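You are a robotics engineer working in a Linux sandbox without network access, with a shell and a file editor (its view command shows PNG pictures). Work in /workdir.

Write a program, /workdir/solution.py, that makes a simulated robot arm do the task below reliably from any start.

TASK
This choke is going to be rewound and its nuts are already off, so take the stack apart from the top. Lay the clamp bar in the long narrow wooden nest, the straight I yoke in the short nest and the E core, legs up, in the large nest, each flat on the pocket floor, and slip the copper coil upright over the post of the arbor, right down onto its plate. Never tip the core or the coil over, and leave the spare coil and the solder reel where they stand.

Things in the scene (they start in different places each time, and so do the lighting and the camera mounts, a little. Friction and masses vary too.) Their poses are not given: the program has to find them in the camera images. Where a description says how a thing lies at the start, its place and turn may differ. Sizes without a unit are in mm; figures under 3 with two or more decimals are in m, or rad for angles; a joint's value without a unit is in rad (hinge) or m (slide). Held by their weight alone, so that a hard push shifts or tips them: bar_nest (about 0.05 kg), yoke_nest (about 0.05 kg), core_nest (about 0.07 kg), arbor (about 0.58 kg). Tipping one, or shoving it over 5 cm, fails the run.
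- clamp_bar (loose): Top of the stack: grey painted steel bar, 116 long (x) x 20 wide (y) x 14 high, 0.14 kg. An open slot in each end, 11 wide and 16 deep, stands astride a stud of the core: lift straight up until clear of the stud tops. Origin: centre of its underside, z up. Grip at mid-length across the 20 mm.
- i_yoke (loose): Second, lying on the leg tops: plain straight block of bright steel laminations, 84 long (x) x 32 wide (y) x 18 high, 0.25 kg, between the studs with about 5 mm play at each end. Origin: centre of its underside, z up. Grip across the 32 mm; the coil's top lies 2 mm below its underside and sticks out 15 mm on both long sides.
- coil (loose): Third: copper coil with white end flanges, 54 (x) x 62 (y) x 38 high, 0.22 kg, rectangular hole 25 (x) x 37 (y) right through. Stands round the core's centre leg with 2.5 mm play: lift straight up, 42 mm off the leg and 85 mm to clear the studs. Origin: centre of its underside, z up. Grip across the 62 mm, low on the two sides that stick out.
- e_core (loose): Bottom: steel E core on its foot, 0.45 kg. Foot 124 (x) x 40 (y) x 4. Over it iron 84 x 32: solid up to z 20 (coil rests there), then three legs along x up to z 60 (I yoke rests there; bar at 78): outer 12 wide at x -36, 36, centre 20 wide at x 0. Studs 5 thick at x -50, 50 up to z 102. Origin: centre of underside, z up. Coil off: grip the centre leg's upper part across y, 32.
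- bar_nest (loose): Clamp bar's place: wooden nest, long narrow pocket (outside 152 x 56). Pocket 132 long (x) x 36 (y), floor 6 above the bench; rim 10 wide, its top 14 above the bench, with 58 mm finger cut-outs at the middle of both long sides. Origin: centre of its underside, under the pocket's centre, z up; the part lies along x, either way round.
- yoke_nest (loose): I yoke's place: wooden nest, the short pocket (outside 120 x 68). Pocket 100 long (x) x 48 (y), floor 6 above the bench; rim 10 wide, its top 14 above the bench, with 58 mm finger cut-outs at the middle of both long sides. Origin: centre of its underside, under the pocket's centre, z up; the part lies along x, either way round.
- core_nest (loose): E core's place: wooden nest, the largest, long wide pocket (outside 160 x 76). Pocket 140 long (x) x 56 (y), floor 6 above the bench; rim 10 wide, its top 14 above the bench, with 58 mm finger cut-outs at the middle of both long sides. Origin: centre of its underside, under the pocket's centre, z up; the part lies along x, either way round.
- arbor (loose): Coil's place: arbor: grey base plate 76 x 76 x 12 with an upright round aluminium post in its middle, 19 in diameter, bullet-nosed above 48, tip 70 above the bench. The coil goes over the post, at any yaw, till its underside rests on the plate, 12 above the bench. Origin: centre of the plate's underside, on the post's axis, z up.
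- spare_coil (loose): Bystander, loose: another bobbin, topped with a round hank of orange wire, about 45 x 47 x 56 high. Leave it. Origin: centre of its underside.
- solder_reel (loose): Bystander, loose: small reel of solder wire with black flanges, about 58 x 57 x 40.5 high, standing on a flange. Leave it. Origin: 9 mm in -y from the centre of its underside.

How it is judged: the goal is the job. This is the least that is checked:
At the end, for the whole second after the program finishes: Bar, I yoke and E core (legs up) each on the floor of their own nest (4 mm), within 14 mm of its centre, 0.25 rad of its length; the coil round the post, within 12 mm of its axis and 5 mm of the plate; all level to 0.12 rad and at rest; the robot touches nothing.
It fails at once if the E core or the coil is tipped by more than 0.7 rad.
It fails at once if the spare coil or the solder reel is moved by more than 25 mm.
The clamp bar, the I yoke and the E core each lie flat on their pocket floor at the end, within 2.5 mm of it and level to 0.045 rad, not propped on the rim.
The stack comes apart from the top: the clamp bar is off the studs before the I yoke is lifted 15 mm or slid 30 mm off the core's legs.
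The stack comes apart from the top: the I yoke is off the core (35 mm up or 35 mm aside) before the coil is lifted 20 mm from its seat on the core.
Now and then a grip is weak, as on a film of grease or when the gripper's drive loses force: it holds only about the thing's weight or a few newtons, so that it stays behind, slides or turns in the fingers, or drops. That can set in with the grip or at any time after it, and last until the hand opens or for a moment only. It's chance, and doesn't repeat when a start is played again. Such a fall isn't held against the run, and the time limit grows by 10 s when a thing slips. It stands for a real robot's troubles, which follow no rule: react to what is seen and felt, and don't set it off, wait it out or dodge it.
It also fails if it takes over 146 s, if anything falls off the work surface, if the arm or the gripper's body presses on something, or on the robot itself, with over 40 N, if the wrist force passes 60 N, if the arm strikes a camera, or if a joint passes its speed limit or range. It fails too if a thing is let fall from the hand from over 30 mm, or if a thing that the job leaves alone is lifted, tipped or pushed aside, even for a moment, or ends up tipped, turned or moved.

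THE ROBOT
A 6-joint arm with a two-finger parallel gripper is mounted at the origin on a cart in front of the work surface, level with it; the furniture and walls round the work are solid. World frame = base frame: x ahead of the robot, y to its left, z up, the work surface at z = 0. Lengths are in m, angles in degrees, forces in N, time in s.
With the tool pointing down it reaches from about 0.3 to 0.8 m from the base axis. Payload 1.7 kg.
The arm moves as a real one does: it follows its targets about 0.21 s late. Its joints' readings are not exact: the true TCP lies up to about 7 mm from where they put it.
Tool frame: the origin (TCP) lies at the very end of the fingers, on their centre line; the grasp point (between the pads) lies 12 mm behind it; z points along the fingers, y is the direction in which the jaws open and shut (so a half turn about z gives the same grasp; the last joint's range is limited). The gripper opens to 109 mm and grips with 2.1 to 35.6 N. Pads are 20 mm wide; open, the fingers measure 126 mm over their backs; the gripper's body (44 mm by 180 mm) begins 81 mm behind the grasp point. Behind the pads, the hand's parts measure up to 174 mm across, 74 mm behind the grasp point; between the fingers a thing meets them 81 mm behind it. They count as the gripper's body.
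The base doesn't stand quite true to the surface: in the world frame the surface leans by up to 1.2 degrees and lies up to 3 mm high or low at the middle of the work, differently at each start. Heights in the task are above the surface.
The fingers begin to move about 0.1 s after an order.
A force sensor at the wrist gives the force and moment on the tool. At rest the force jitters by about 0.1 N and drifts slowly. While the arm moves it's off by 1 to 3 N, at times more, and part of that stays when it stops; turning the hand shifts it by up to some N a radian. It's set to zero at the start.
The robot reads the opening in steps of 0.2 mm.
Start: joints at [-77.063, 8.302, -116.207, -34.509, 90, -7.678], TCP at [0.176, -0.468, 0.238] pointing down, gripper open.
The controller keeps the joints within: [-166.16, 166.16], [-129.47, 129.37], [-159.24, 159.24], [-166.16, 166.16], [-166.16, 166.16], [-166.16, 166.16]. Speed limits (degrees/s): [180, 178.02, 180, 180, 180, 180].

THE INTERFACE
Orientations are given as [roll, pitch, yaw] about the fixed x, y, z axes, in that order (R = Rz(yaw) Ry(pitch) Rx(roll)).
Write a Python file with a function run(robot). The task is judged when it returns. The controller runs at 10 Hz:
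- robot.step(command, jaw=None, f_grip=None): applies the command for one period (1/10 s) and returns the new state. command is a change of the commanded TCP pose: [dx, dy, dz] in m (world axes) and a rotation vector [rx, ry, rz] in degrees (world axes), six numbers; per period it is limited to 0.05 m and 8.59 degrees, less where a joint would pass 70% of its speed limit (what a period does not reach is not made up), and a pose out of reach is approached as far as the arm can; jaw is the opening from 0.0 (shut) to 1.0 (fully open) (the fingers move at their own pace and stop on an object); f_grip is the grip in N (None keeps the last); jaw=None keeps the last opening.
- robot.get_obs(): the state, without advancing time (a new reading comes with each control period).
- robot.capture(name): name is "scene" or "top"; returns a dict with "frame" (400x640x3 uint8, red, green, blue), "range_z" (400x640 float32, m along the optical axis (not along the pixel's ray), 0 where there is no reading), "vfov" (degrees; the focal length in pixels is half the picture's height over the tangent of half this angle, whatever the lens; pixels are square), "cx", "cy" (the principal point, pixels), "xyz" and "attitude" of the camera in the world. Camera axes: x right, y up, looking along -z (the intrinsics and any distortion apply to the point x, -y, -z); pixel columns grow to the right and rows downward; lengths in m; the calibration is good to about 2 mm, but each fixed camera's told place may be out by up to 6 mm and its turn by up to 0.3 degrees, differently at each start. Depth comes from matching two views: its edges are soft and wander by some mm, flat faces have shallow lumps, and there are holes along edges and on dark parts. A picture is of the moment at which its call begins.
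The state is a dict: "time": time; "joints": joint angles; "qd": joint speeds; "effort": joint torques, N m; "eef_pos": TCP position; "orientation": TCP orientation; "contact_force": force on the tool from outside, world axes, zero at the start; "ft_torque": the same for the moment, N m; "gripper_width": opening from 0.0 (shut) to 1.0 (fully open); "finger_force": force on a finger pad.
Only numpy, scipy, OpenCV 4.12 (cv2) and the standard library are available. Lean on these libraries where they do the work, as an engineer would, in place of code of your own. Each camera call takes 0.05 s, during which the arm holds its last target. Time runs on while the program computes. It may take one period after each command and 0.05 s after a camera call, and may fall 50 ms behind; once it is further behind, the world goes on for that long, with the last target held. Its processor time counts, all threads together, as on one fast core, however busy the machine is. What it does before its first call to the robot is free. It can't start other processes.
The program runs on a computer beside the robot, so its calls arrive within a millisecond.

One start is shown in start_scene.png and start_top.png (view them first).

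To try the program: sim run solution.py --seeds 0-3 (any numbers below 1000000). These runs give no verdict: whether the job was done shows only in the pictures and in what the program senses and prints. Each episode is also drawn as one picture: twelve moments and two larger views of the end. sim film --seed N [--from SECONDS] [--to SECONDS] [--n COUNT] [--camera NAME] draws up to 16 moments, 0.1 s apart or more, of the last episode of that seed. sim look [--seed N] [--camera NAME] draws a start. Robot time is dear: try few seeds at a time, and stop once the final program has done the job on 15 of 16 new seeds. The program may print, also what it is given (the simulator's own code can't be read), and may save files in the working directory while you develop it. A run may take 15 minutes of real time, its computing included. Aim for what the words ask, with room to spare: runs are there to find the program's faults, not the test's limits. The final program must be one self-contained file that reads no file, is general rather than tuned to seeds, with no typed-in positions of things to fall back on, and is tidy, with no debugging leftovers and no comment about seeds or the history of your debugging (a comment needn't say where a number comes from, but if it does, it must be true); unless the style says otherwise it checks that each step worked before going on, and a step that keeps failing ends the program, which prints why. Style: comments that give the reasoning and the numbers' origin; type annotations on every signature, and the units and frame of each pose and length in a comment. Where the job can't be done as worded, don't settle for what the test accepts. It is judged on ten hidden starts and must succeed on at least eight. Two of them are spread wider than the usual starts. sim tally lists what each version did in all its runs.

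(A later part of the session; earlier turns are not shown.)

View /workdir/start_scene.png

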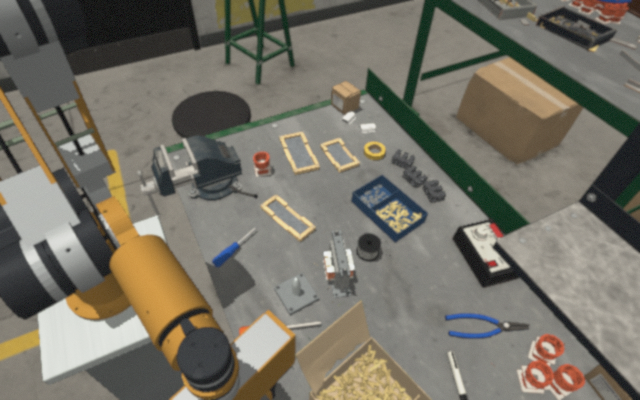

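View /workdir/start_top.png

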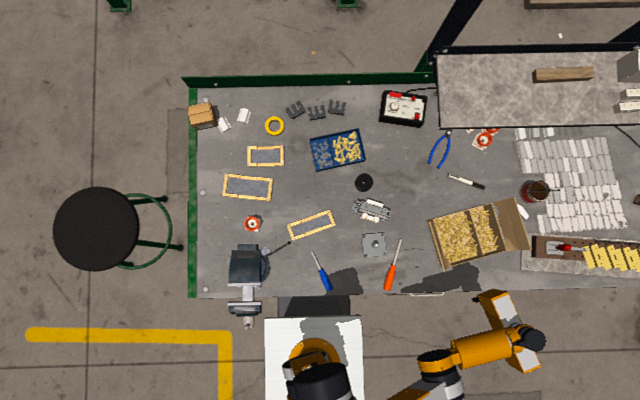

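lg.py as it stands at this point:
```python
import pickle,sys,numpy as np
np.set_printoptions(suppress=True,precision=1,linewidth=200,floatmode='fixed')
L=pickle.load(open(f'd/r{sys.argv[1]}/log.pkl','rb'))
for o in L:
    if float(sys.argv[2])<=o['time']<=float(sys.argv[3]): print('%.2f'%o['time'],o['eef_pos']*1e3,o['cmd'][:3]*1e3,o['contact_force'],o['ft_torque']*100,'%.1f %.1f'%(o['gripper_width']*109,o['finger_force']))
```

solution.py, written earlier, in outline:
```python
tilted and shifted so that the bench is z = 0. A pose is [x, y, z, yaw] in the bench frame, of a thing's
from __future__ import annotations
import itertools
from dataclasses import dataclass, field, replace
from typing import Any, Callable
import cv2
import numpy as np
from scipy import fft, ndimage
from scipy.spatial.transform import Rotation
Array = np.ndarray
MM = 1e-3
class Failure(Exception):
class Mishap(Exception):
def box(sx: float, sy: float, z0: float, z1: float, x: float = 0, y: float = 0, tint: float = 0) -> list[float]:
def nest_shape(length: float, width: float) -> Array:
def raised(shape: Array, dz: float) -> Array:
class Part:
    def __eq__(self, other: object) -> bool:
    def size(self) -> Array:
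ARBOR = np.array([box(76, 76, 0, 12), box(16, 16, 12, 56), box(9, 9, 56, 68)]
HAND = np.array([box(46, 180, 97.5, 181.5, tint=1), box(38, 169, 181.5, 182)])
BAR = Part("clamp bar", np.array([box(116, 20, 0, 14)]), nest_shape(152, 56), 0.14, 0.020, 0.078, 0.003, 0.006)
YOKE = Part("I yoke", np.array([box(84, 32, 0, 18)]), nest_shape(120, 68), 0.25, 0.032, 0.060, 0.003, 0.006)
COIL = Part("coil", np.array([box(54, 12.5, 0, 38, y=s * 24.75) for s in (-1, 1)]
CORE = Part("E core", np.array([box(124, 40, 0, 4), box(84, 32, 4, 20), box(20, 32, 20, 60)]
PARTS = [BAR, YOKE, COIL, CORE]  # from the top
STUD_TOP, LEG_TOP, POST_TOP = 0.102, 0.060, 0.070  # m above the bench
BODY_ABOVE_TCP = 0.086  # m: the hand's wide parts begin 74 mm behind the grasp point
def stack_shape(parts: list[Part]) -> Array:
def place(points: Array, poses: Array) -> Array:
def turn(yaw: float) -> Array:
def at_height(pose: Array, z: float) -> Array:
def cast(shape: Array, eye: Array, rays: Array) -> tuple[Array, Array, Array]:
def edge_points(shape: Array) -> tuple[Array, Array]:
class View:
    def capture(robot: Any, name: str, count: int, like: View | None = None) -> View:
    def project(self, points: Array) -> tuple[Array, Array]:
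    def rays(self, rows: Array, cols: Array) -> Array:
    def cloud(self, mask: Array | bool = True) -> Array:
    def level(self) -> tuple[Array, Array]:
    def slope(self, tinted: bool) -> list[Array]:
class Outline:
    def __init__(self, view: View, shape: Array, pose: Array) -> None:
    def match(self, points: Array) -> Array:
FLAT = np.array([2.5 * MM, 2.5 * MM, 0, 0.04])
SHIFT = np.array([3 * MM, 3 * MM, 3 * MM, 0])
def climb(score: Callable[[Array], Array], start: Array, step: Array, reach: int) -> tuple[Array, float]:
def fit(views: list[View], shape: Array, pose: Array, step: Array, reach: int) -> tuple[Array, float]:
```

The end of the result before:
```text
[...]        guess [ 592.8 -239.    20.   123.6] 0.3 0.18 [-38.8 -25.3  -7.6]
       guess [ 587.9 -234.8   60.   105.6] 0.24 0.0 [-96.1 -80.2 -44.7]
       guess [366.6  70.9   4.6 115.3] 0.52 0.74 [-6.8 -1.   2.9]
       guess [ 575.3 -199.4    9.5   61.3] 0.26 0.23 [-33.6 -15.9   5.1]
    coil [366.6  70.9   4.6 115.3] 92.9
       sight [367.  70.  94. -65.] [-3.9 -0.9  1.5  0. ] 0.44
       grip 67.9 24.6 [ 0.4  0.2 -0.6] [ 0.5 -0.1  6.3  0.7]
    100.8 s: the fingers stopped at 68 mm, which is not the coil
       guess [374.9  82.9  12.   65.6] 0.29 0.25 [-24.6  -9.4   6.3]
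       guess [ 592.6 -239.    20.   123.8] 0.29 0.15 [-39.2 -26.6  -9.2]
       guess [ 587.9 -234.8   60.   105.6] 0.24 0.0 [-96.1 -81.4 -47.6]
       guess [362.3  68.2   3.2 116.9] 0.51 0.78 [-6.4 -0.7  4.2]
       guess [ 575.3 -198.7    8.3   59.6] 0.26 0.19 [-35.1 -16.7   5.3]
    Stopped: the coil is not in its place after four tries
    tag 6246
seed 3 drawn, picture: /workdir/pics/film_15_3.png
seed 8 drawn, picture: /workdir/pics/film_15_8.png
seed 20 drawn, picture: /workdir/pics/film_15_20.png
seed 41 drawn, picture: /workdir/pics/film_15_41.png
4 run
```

```bash
cd /workdir; cat > rp.py <<'E'
from solution import *
import solution as S, pickle, glob, sys, time
np.set_printoptions(suppress=True,precision=1,linewidth=200)
U=np.array([1e3,1e3,1e3,57.3])
class Fake:
    def __init__(s,tag):
        s.shots=[]
        for f in sorted(glob.glob(f'd/r{tag}/s*.pkl')):
            t,n,c=pickle.load(open(f,'rb')); c['range_z']=c['range_z'].astype(np.float32)*1e-4; s.shots.append((t,n,c))
        s.i=0; s.log=pickle.load(open(f'd/r{tag}/log.pkl','rb'))
    def capture(s,n):
        t,m,c=s.shots[s.i]; assert m==n; s.i+=1; return c
    def surveys(s): return [i for i in range(6,len(s.shots)-3) if [a[1] for a in s.shots[i:i+4]]==['top','top','scene','scene']]
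def draw(v,shape,pose,r=32,z=6,dots=True):
    o=Outline(v,shape,pose); c=v.project(pose[:3]+[0,0,shape[:,[2,5]].mean()])[0]; u0=np.round(c).astype(int)-r
    im=np.pad(v.colour,((100,100),(100,100),(0,0)))[u0[1]+100:u0[1]+100+2*r,u0[0]+100:u0[0]+100+2*r,::-1].astype(np.uint8)
    im=cv2.resize(im,None,fx=z,fy=z,interpolation=cv2.INTER_CUBIC)
    if dots:
      for p in v.project(place(o.points,pose))[0][0]: cv2.circle(im,tuple(((p-u0+.5)*z).astype(int)),1,(255,0,255),-1)
    return im
def hm(H,f=2.5): return cv2.resize(cv2.applyColorMap(np.clip(H/.12*255,0,255).astype(np.uint8),cv2.COLORMAP_TURBO)[::-1,::-1],None,fx=f,fy=f,interpolation=0)
E
cat > t5.py <<'E'
from rp import *
I=[];J=[]
for tag in ('6246','2108','5860','7357'):
    F=Fake(tag); b=Bench(F); I.append(hm(b.heights)); print(tag,b.holders['coil']*U)
    J.append(draw(b.views[0],YOKE.holder,b.holders[YOKE.name],29,8,False)[:,:464]); 
cv2.imwrite('d/H.png',np.vstack([np.hstack(I[:2]),np.hstack(I[2:]),cv2.resize(np.hstack(J),(I[0].shape[1]*2,464))]))
E
python3 t5.py; python3 lg.py 2108 48.5 53; python3 lg.py 6246 30 35; sim film --seed 20 --from 49.5 --to 52 --n 8
```

View /workdir/d/H.png

View /workdir/pics/film_15_20.png

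```text
6246 [385.7  78.4   0.   62.9]
2108 [492.4 254.3   0.   11. ]
5860 [561.1 295.7   0.   12.8]
7357 [508.7 336.5   0.   87.3]
48.58 [ 608.2 -247.8   72.3] [-0.1  0.2 11.7] [ 1.3  0.1 -1.8] [ 1.5 -1.4 -0.7] 62.0 25.0
48.67 [ 607.5 -247.5   82.7] [-0.1  0.2 11.3] [ 0.8 -0.2 -1.9] [ 3.2 -0.3 -1.0] 62.0 25.0
48.77 [ 607.7 -247.6   94.3] [-0.1  0.2 10.1] [ 1.1 -0.4 -2.2] [ 1.5 -0.7 -1.2] 62.0 25.0
48.88 [ 607.9 -247.7  105.5] [-0.1  0.1  8.2] [ 0.2  0.6 -1.8] [ 1.4 -0.4 -0.3] 62.0 25.0
48.98 [ 607.8 -247.6  115.2] [-0.1  0.1  5.5] [ 0.6 -0.5 -1.7] [ 1.4 -0.3 -0.6] 62.0 25.0
49.08 [ 607.7 -247.6  122.9] [-0.0  0.0  2.0] [ 0.2  0.3 -1.7] [ 1.1 -0.5  0.5] 62.0 25.0
49.17 [ 607.6 -247.5  127.9] [0.0 0.0 0.0] [ 0.8  0.5 -2.0] [ 1.6 -1.3  0.1] 62.0 25.0
49.27 [ 607.5 -247.4  130.0] [0.0 0.0 0.0] [ 0.6  0.2 -2.2] [ 0.5 -1.3 -0.7] 62.0 25.0
49.38 [ 607.4 -246.8  130.4] [0.0 0.0 0.0] [ 0.7  0.3 -2.0] [ 1.9 -0.2 -0.6] 62.0 25.0
49.48 [ 607.4 -246.5  130.6] [0.0 0.0 0.0] [ 0.9  0.2 -2.0] [ 1.4 -1.1 -0.4] 62.0 25.0
49.58 [ 607.5 -246.4  130.8] [0.0 0.0 0.0] [ 1.1  0.2 -2.0] [ 1.7 -1.4 -1.6] 62.0 25.0
49.67 [ 607.6 -246.3  131.1] [ 0.2  1.1 -0.1] [ 1.1  0.2 -2.0] [ 1.4 -1.4 -1.9] 62.0 25.0
49.77 [ 607.8 -246.0  131.3] [ 0.5  3.3 -0.4] [ 0.9  0.4 -1.6] [ 1.0 -1.1 -1.5] 62.0 25.0
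49.88 [ 608.5 -244.5  131.7] [ 0.8  5.3 -0.7] [ 0.8  0.3 -1.8] [ 1.0  0.3 -1.3] 62.0 25.0
49.98 [ 609.6 -241.5  132.1] [ 1.0  6.8 -2.4] [ 0.7 -0.2 -1.7] [-1.2 -3.8 -0.8] 62.0 25.0
50.08 [ 609.8 -235.9  130.3] [ 1.1  8.0 -4.2] [ 0.9 -0.1 -2.1] [ 0.7 -0.2 -0.3] 62.0 25.0
50.17 [ 610.9 -229.1  128.7] [ 1.2  9.2 -5.6] [ 0.5 -0.1 -2.2] [-0.5 -0.2 -0.4] 62.0 25.0
50.27 [ 612.6 -221.3  126.8] [ 1.3 11.2 -5.2] [ 1.1  0.0 -1.1] [-0.4 -1.7 -0.2] 62.0 25.0
50.38 [ 613.6 -211.7  121.3] [ 1.3 13.5 -2.6] [ 1.0 -0.3 -1.5] [-0.7 -0.6 -0.2] 62.0 25.0
50.48 [ 614.2 -200.0  115.1] [ 1.1 15.1 -1.7] [ 0.1 -0.1 -2.8] [-0.6  0.9 -0.4] 62.0 25.0
50.58 [ 615.3 -186.5  111.1] [ 0.9 16.3 -1.6] [ 1.1 -0.7 -2.7] [-0.2  0.8  0.0] 62.0 25.0
50.67 [ 616.5 -172.5  108.7] [ 0.5 17.0 -3.8] [ 1.6  0.0 -1.6] [ 0.8 -4.5 -0.3] 62.0 25.0
50.77 [ 617.1 -156.3  105.5] [ 0.2 17.1 -6.9] [ 0.3 -1.0 -1.4] [-25.9   0.1   0.6] 62.0 25.0
50.88 [ 618.2 -139.5  102.7] [-0.3 18.3 -6.1] [ 0.4 -1.3 -0.9] [-25.8  -0.9  -0.3] 62.0 25.0
50.98 [ 618.6 -122.0   97.5] [-0.8 18.7 -7.1] [ 0.4 -0.8 -1.4] [-24.9  -0.5   0.1] 62.0 25.0
51.08 [ 617.9 -103.7   90.4] [-1.5 20.0 -5.0] [ 1.0 -1.4 -1.0] [-24.6  -1.4   0.1] 62.0 25.0
51.17 [616.7 -84.6  83.5] [-2.2 20.9 -1.6] [ 1.3 -0.4 -1.5] [-23.7  -1.2   0.0] 62.0 25.0
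51.27 [614.9 -64.6  78.9] [-3.0 21.3 -0.4] [ 1.6 -1.5 -1.4] [-22.5  -1.9   0.8] 62.0 25.0
51.38 [612.5 -43.9  75.9] [-3.7 21.4 -0.4] [ 0.8 -0.9 -1.4] [-21.4  -3.4   1.1] 62.0 25.0
51.48 [609.7 -23.2  73.5] [-4.4 21.3 -1.9] [ 1.7 -3.9  5.4] [-71.4  -4.3   0.9] 62.0 25.0
51.58 [607.2  -2.3  73.1] [-4.9 20.5 -5.9] [ 1.4 -3.3  6.9] [-70.5  -6.8   1.6] 62.0 25.0
51.67 [604.8  18.0  72.7] [-5.8 20.8 -2.2] [ 0.2 -5.5 14.4] [-119.9   -4.5    2.2] 62.0 25.0
51.77 [602.4  36.7  72.3] [ 13.6 -42.8   8.9] [ 0.3 -4.8 23.3] [-164.0    9.5    3.6] 62.0 25.0
30.02 [ 602.6 -239.7   97.7] [0.0 0.0 0.0] [-0.2 -0.5 -0.1] [0.5 0.3 0.9] 62.0 0.0
30.12 [ 602.8 -239.7   97.4] [0.0 0.0 0.0] [-0.1 -0.3 -0.0] [ 0.4  1.5 -0.1] 62.0 0.0
30.22 [ 602.9 -239.8   97.4] [ 0.0 -0.0 -2.5] [-0.0 -0.5  0.1] [ 1.8  0.9 -0.3] 62.0 0.0
30.32 [ 603.0 -239.8   96.5] [ 0.0 -0.0 -2.5] [ 0.2 -0.1 -0.2] [ 1.4  1.4 -0.3] 62.0 0.0
30.42 [ 602.9 -239.8   94.3] [ 0.0 -0.0 -2.5] [-0.3 -0.2  0.3] [ 0.8 -0.3  0.1] 62.0 0.0
30.52 [ 602.7 -239.7   91.7] [ 0.0 -0.0 -2.5] [-0.1  0.1  0.0] [ 0.8  0.4 -0.2] 62.0 0.0
30.62 [ 602.7 -239.7   89.1] [ 0.0 -0.0 -2.5] [-0.1 -0.0  0.5] [ 1.8 -0.1  0.9] 62.0 0.0
30.72 [ 602.7 -239.7   86.7] [ 0.0 -0.0 -2.5] [-0.0 -0.3 -0.1] [1.8 0.5 0.0] 62.0 0.0
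30.82 [ 602.7 -239.7   84.2] [ 0.0 -0.0 -2.5] [ 0.2 -0.2  0.5] [ 1.4  0.9 -0.1] 62.0 0.0
30.92 [ 602.8 -239.7   81.7] [ 0.0 -0.0 -2.5] [-0.2 -0.5 -0.1] [ 0.3  1.1 -0.1] 62.0 0.0
31.02 [ 602.8 -239.7   79.3] [ 0.0 -0.0 -2.5] [-0.4 -0.7  0.4] [ 1.0  0.4 -0.6] 62.0 0.0
31.12 [ 602.8 -239.7   76.8] [ 0.0 -0.0 -0.5] [-0.2 -0.6  0.2] [ 0.4  0.8 -0.4] 62.0 0.0
31.22 [ 602.7 -239.7   74.8] [0.0 0.0 0.0] [-0.3 -0.4  0.0] [-0.5  1.1 -0.6] 62.0 0.0
31.32 [ 602.7 -239.7   74.1] [0.0 0.0 0.0] [ 0.0 -0.4 -0.2] [-0.0  0.7 -0.4] 62.0 0.0
31.42 [ 602.8 -239.9   74.0] [0.0 0.0 0.0] [-0.2 -0.2  0.0] [-0.7 -0.4 -0.1] 62.0 0.0
31.52 [ 602.7 -240.3   74.0] [0.0 0.0 0.0] [-0.3 -0.2 -0.1] [0.6 1.6 0.7] 62.0 0.0
31.62 [ 602.6 -240.4   74.0] [0.0 0.0 0.0] [-0.2 -0.2 -0.1] [0.4 1.3 0.7] 62.0 0.0
31.72 [ 602.6 -240.5   73.9] [0.0 0.0 0.0] [-0.3 -0.2 -0.1] [0.9 2.7 0.1] 62.0 0.0
31.82 [ 602.6 -240.5   73.9] [0.0 0.0 0.0] [-0.3 -0.1 -0.1] [0.2 1.6 0.1] 52.3 0.0
31.92 [ 602.6 -240.5   73.8] [0.0 0.0 0.0] [-0.3 -0.6 -0.3] [ 1.7 -7.3  0.3] 37.2 0.4
32.02 [ 602.6 -240.5   73.8] [0.0 0.0 0.0] [-0.3 -0.6 -0.0] [-5.4 -5.8  0.1] 31.9 25.0
32.12 [ 602.6 -240.5   73.8] [0.0 0.0 0.0] [ 0.0 -0.6  0.2] [ -0.2 -11.5   0.7] 31.9 18.7
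32.22 [ 602.6 -240.5   73.8] [-0.0  0.0  1.2] [ 0.1 -0.4  0.2] [  2.4 -12.9  -0.5] 31.9 7.1
32.32 [ 602.6 -240.5   73.8] [-0.0  0.0  2.7] [ 0.3 -0.5  0.3] [  2.2 -11.7  -0.8] 31.9 7.0
32.42 [ 602.6 -240.5   73.9] [-0.0  0.0  2.7] [ 0.5 -0.5 -0.1] [  0.1 -16.3  -0.2] 31.9 7.0
32.52 [ 602.2 -240.3   75.0] [-0.0  0.0  1.2] [ 0.4 -0.2 -1.1] [  4.6 -10.8  -0.0] 31.9 7.0
32.62 [ 601.7 -240.1   77.4] [-0.0  0.1  3.4] [-0.1 -0.2 -3.4] [0.3 0.6 1.1] 31.9 25.0
32.72 [ 601.4 -239.9   80.3] [-0.0  0.1  8.5] [-0.1 -0.8 -3.4] [-0.4 -0.3 -0.7] 31.9 25.0
32.82 [ 600.5 -239.5   84.7] [-0.0  0.2 11.1] [-0.3 -0.4 -3.3] [ 2.1 -1.1 -0.4] 31.9 25.0
32.92 [ 600.2 -239.3   92.7] [-0.0  0.2 11.1] [-0.6 -0.1 -2.9] [ 1.5  1.8 -0.7] 31.9 25.0
33.02 [ 601.5 -240.0  104.3] [-0.0  0.1  8.5] [-0.3 -0.3 -2.7] [ 0.9  0.2 -1.1] 31.9 25.0
33.12 [ 602.3 -240.4  115.4] [-0.0  0.1  3.4] [ 0.1  0.2 -2.3] [ 1.2 -0.2 -0.2] 31.9 25.0
33.22 [ 602.6 -240.5  123.0] [0.0 0.0 0.0] [-0.3 -0.0 -3.0] [1.3 0.6 0.1] 31.9 25.0
33.32 [ 602.4 -240.5  126.2] [0.0 0.0 0.0] [-0.1 -0.7 -2.9] [-0.3  0.6 -0.1] 31.9 25.0
33.42 [ 602.0 -240.2  126.6] [0.0 0.0 0.0] [-0.1 -0.6 -3.1] [ 1.1  0.8 -0.0] 31.9 25.0
33.52 [ 601.8 -240.2  126.6] [0.0 0.0 0.0] [-0.2 -0.6 -3.3] [ 0.3  0.8 -1.6] 31.9 25.0
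33.62 [ 601.9 -240.2  126.9] [0.0 0.0 0.0] [-0.3 -0.4 -3.2] [ 0.5 -0.1 -0.2] 31.9 25.0
33.72 [ 602.0 -240.2  127.3] [ 0.9  0.8 -0.1] [-0.2 -0.4 -3.2] [ 0.5  2.1 -0.1] 31.9 25.0
33.82 [ 602.6 -239.7  127.6] [ 2.6  2.3 -0.2] [-0.4 -0.4 -3.0] [-0.2  2.4 -0.3] 31.9 25.0
33.92 [ 604.2 -238.4  128.7] [ 4.3  3.7 -0.4] [-0.0 -0.5 -3.2] [ 0.2  2.9 -0.9] 31.9 25.0
34.02 [ 607.6 -236.1  130.8] [ 5.7  5.1 -0.6] [-0.7 -0.8 -2.8] [-1.2  3.3 -1.0] 31.9 25.0
34.12 [ 612.1 -232.3  130.7] [ 7.0  6.5 -0.7] [ 0.2 -0.8 -2.3] [-0.7  2.9  0.8] 31.9 25.0
34.22 [ 617.3 -226.9  128.4] [ 8.2  7.8 -0.4] [-0.0 -0.1 -2.9] [-0.1  3.0 -0.5] 31.9 25.0
34.32 [ 624.0 -220.2  126.5] [ 9.2  9.2 -0.1] [-0.4 -0.2 -2.7] [-0.8  3.9  0.5] 31.9 25.0
34.42 [ 632.1 -212.4  125.7] [ 9.9 10.5 -0.2] [ 0.3 -1.1 -2.9] [-1.0 -0.1  0.3] 31.9 25.0
34.52 [ 641.2 -203.2  125.4] [10.5 11.8 -1.1] [-0.2 -1.4 -2.9] [-0.6  2.9 -0.1] 31.9 25.0
34.62 [ 651.1 -192.8  124.9] [ 9.9 12.1 -6.6] [ 0.2 -1.1 -2.4] [-0.0  1.4 -0.1] 31.9 25.0
34.72 [ 661.4 -181.5  122.4] [  9.1  11.9 -10.2] [-0.3 -0.5 -2.4] [ 1.1  0.3 -0.5] 31.9 25.0
34.82 [ 671.0 -169.7  115.8] [  8.9  12.7 -11.1] [-0.4 -1.0 -1.7] [-0.1 -1.7  0.1] 31.9 25.0
34.92 [ 678.8 -157.2  105.0] [  8.5  13.7 -11.6] [-0.3 -0.7 -2.3] [-0.2 -1.1  0.6] 31.9 25.0
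picture: /workdir/pics/part_2_20.png
```

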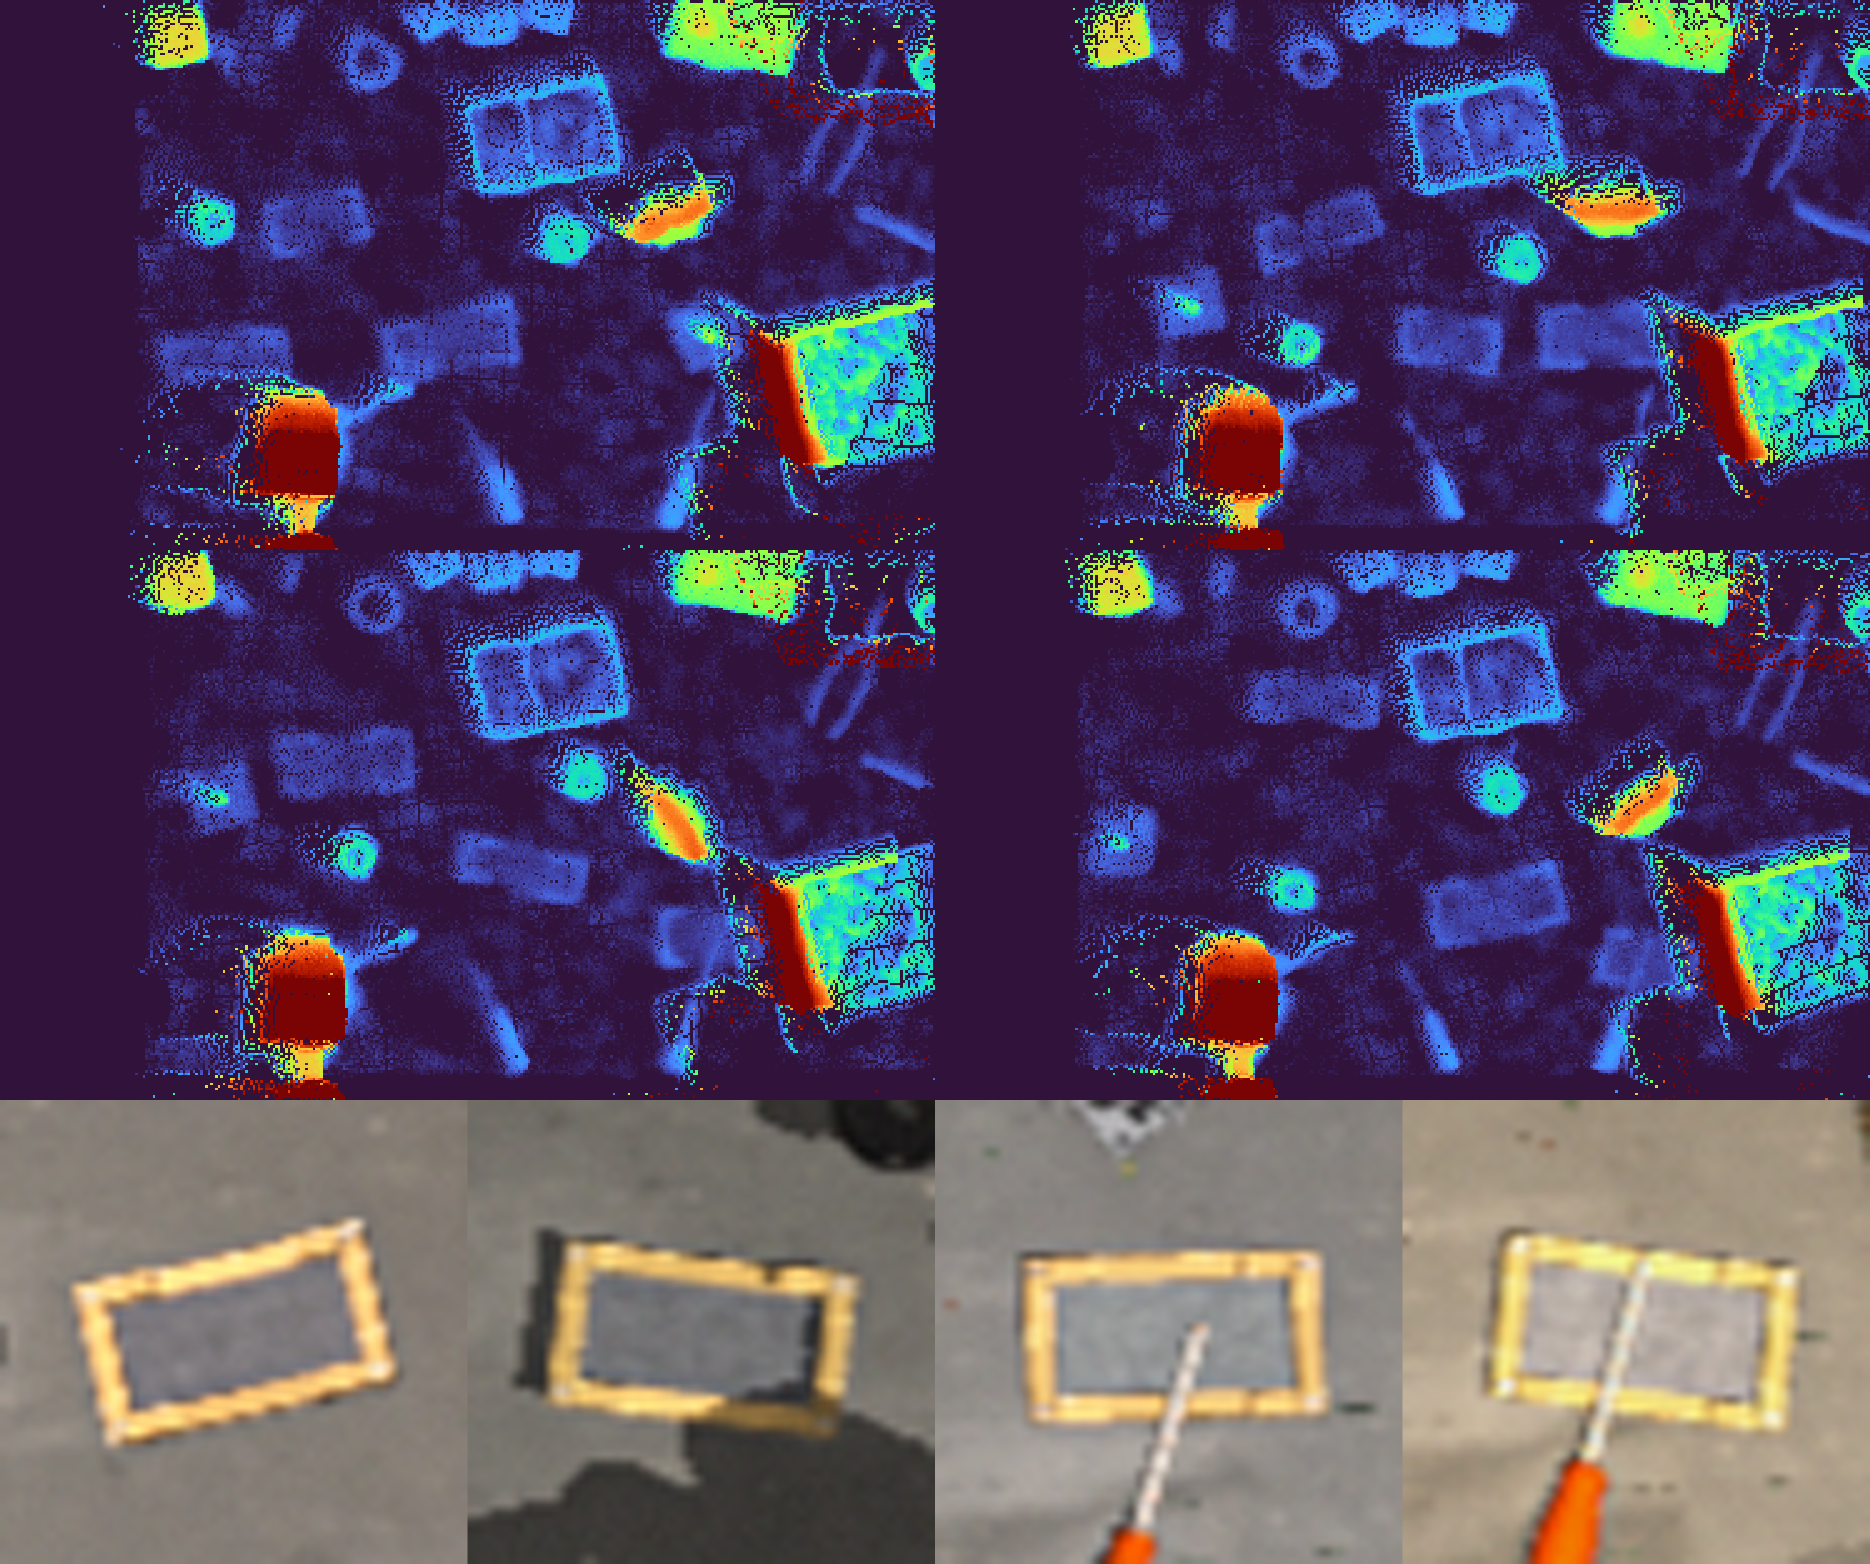

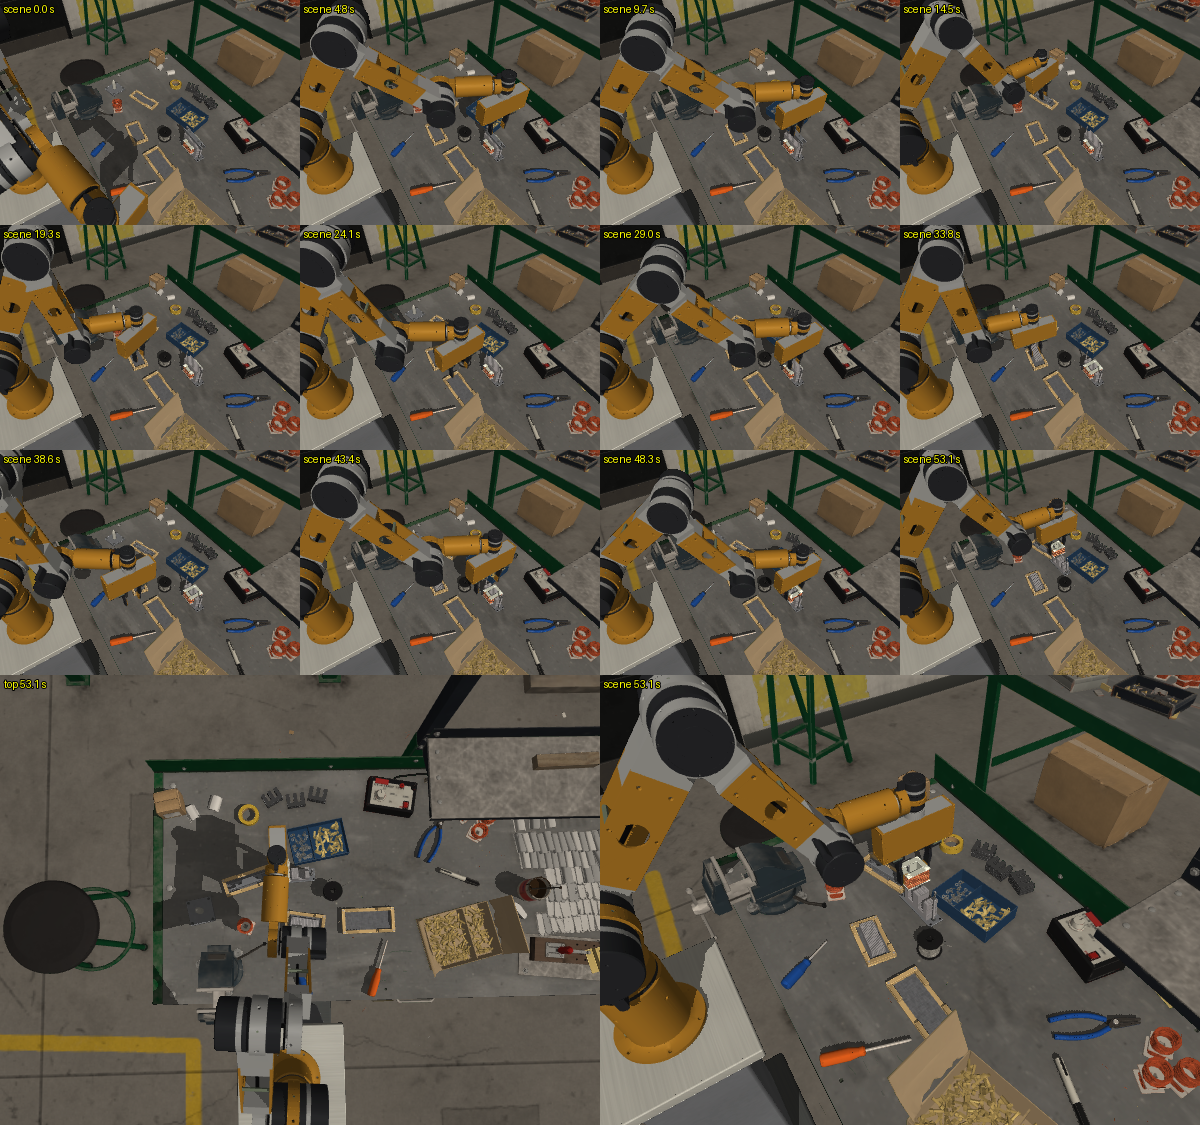

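```bash
cd /workdir; cat > cap3.txt <<'E'
def run(robot):
    for n in ('top','scene'):
        for i in range(3): robot.capture(n)
E
cat cap3.txt wrap.txt | sed '1i import numpy as np' > cap3.py; sim run cap3.py --seeds 13,17,22,23,25,26,29,32,34,44,49,52 | grep -E "seed|tag" | paste - - | awk '{print $2,$NF}' | head -12
cat > t6.py <<'E'
from rp import *
F=Fake('2108'); b=Bench(F); v0=b.views; F.i=F.surveys()[0]; b.survey()
for a,c in zip(v0,b.views):
    d=np.where((a.depth>0)&(c.depth>0),a.depth-c.depth,0).astype(np.float32); d=cv2.GaussianBlur(np.clip(d,-.01,.01),(0,0),3)[130:280,230:420]
    print('lump diff mad',np.median(abs(d))*1.48e3)
E
python3 t6.py
```

```text
13: 8622
17: 3325
22: 6194
23: 5772
25: 5587
26: 5860
29: 0895
32: 3451
34: 9208
44: 9811
49: 5035
52: 0009
lump diff mad 1.3443683
lump diff mad 1.2303525
```

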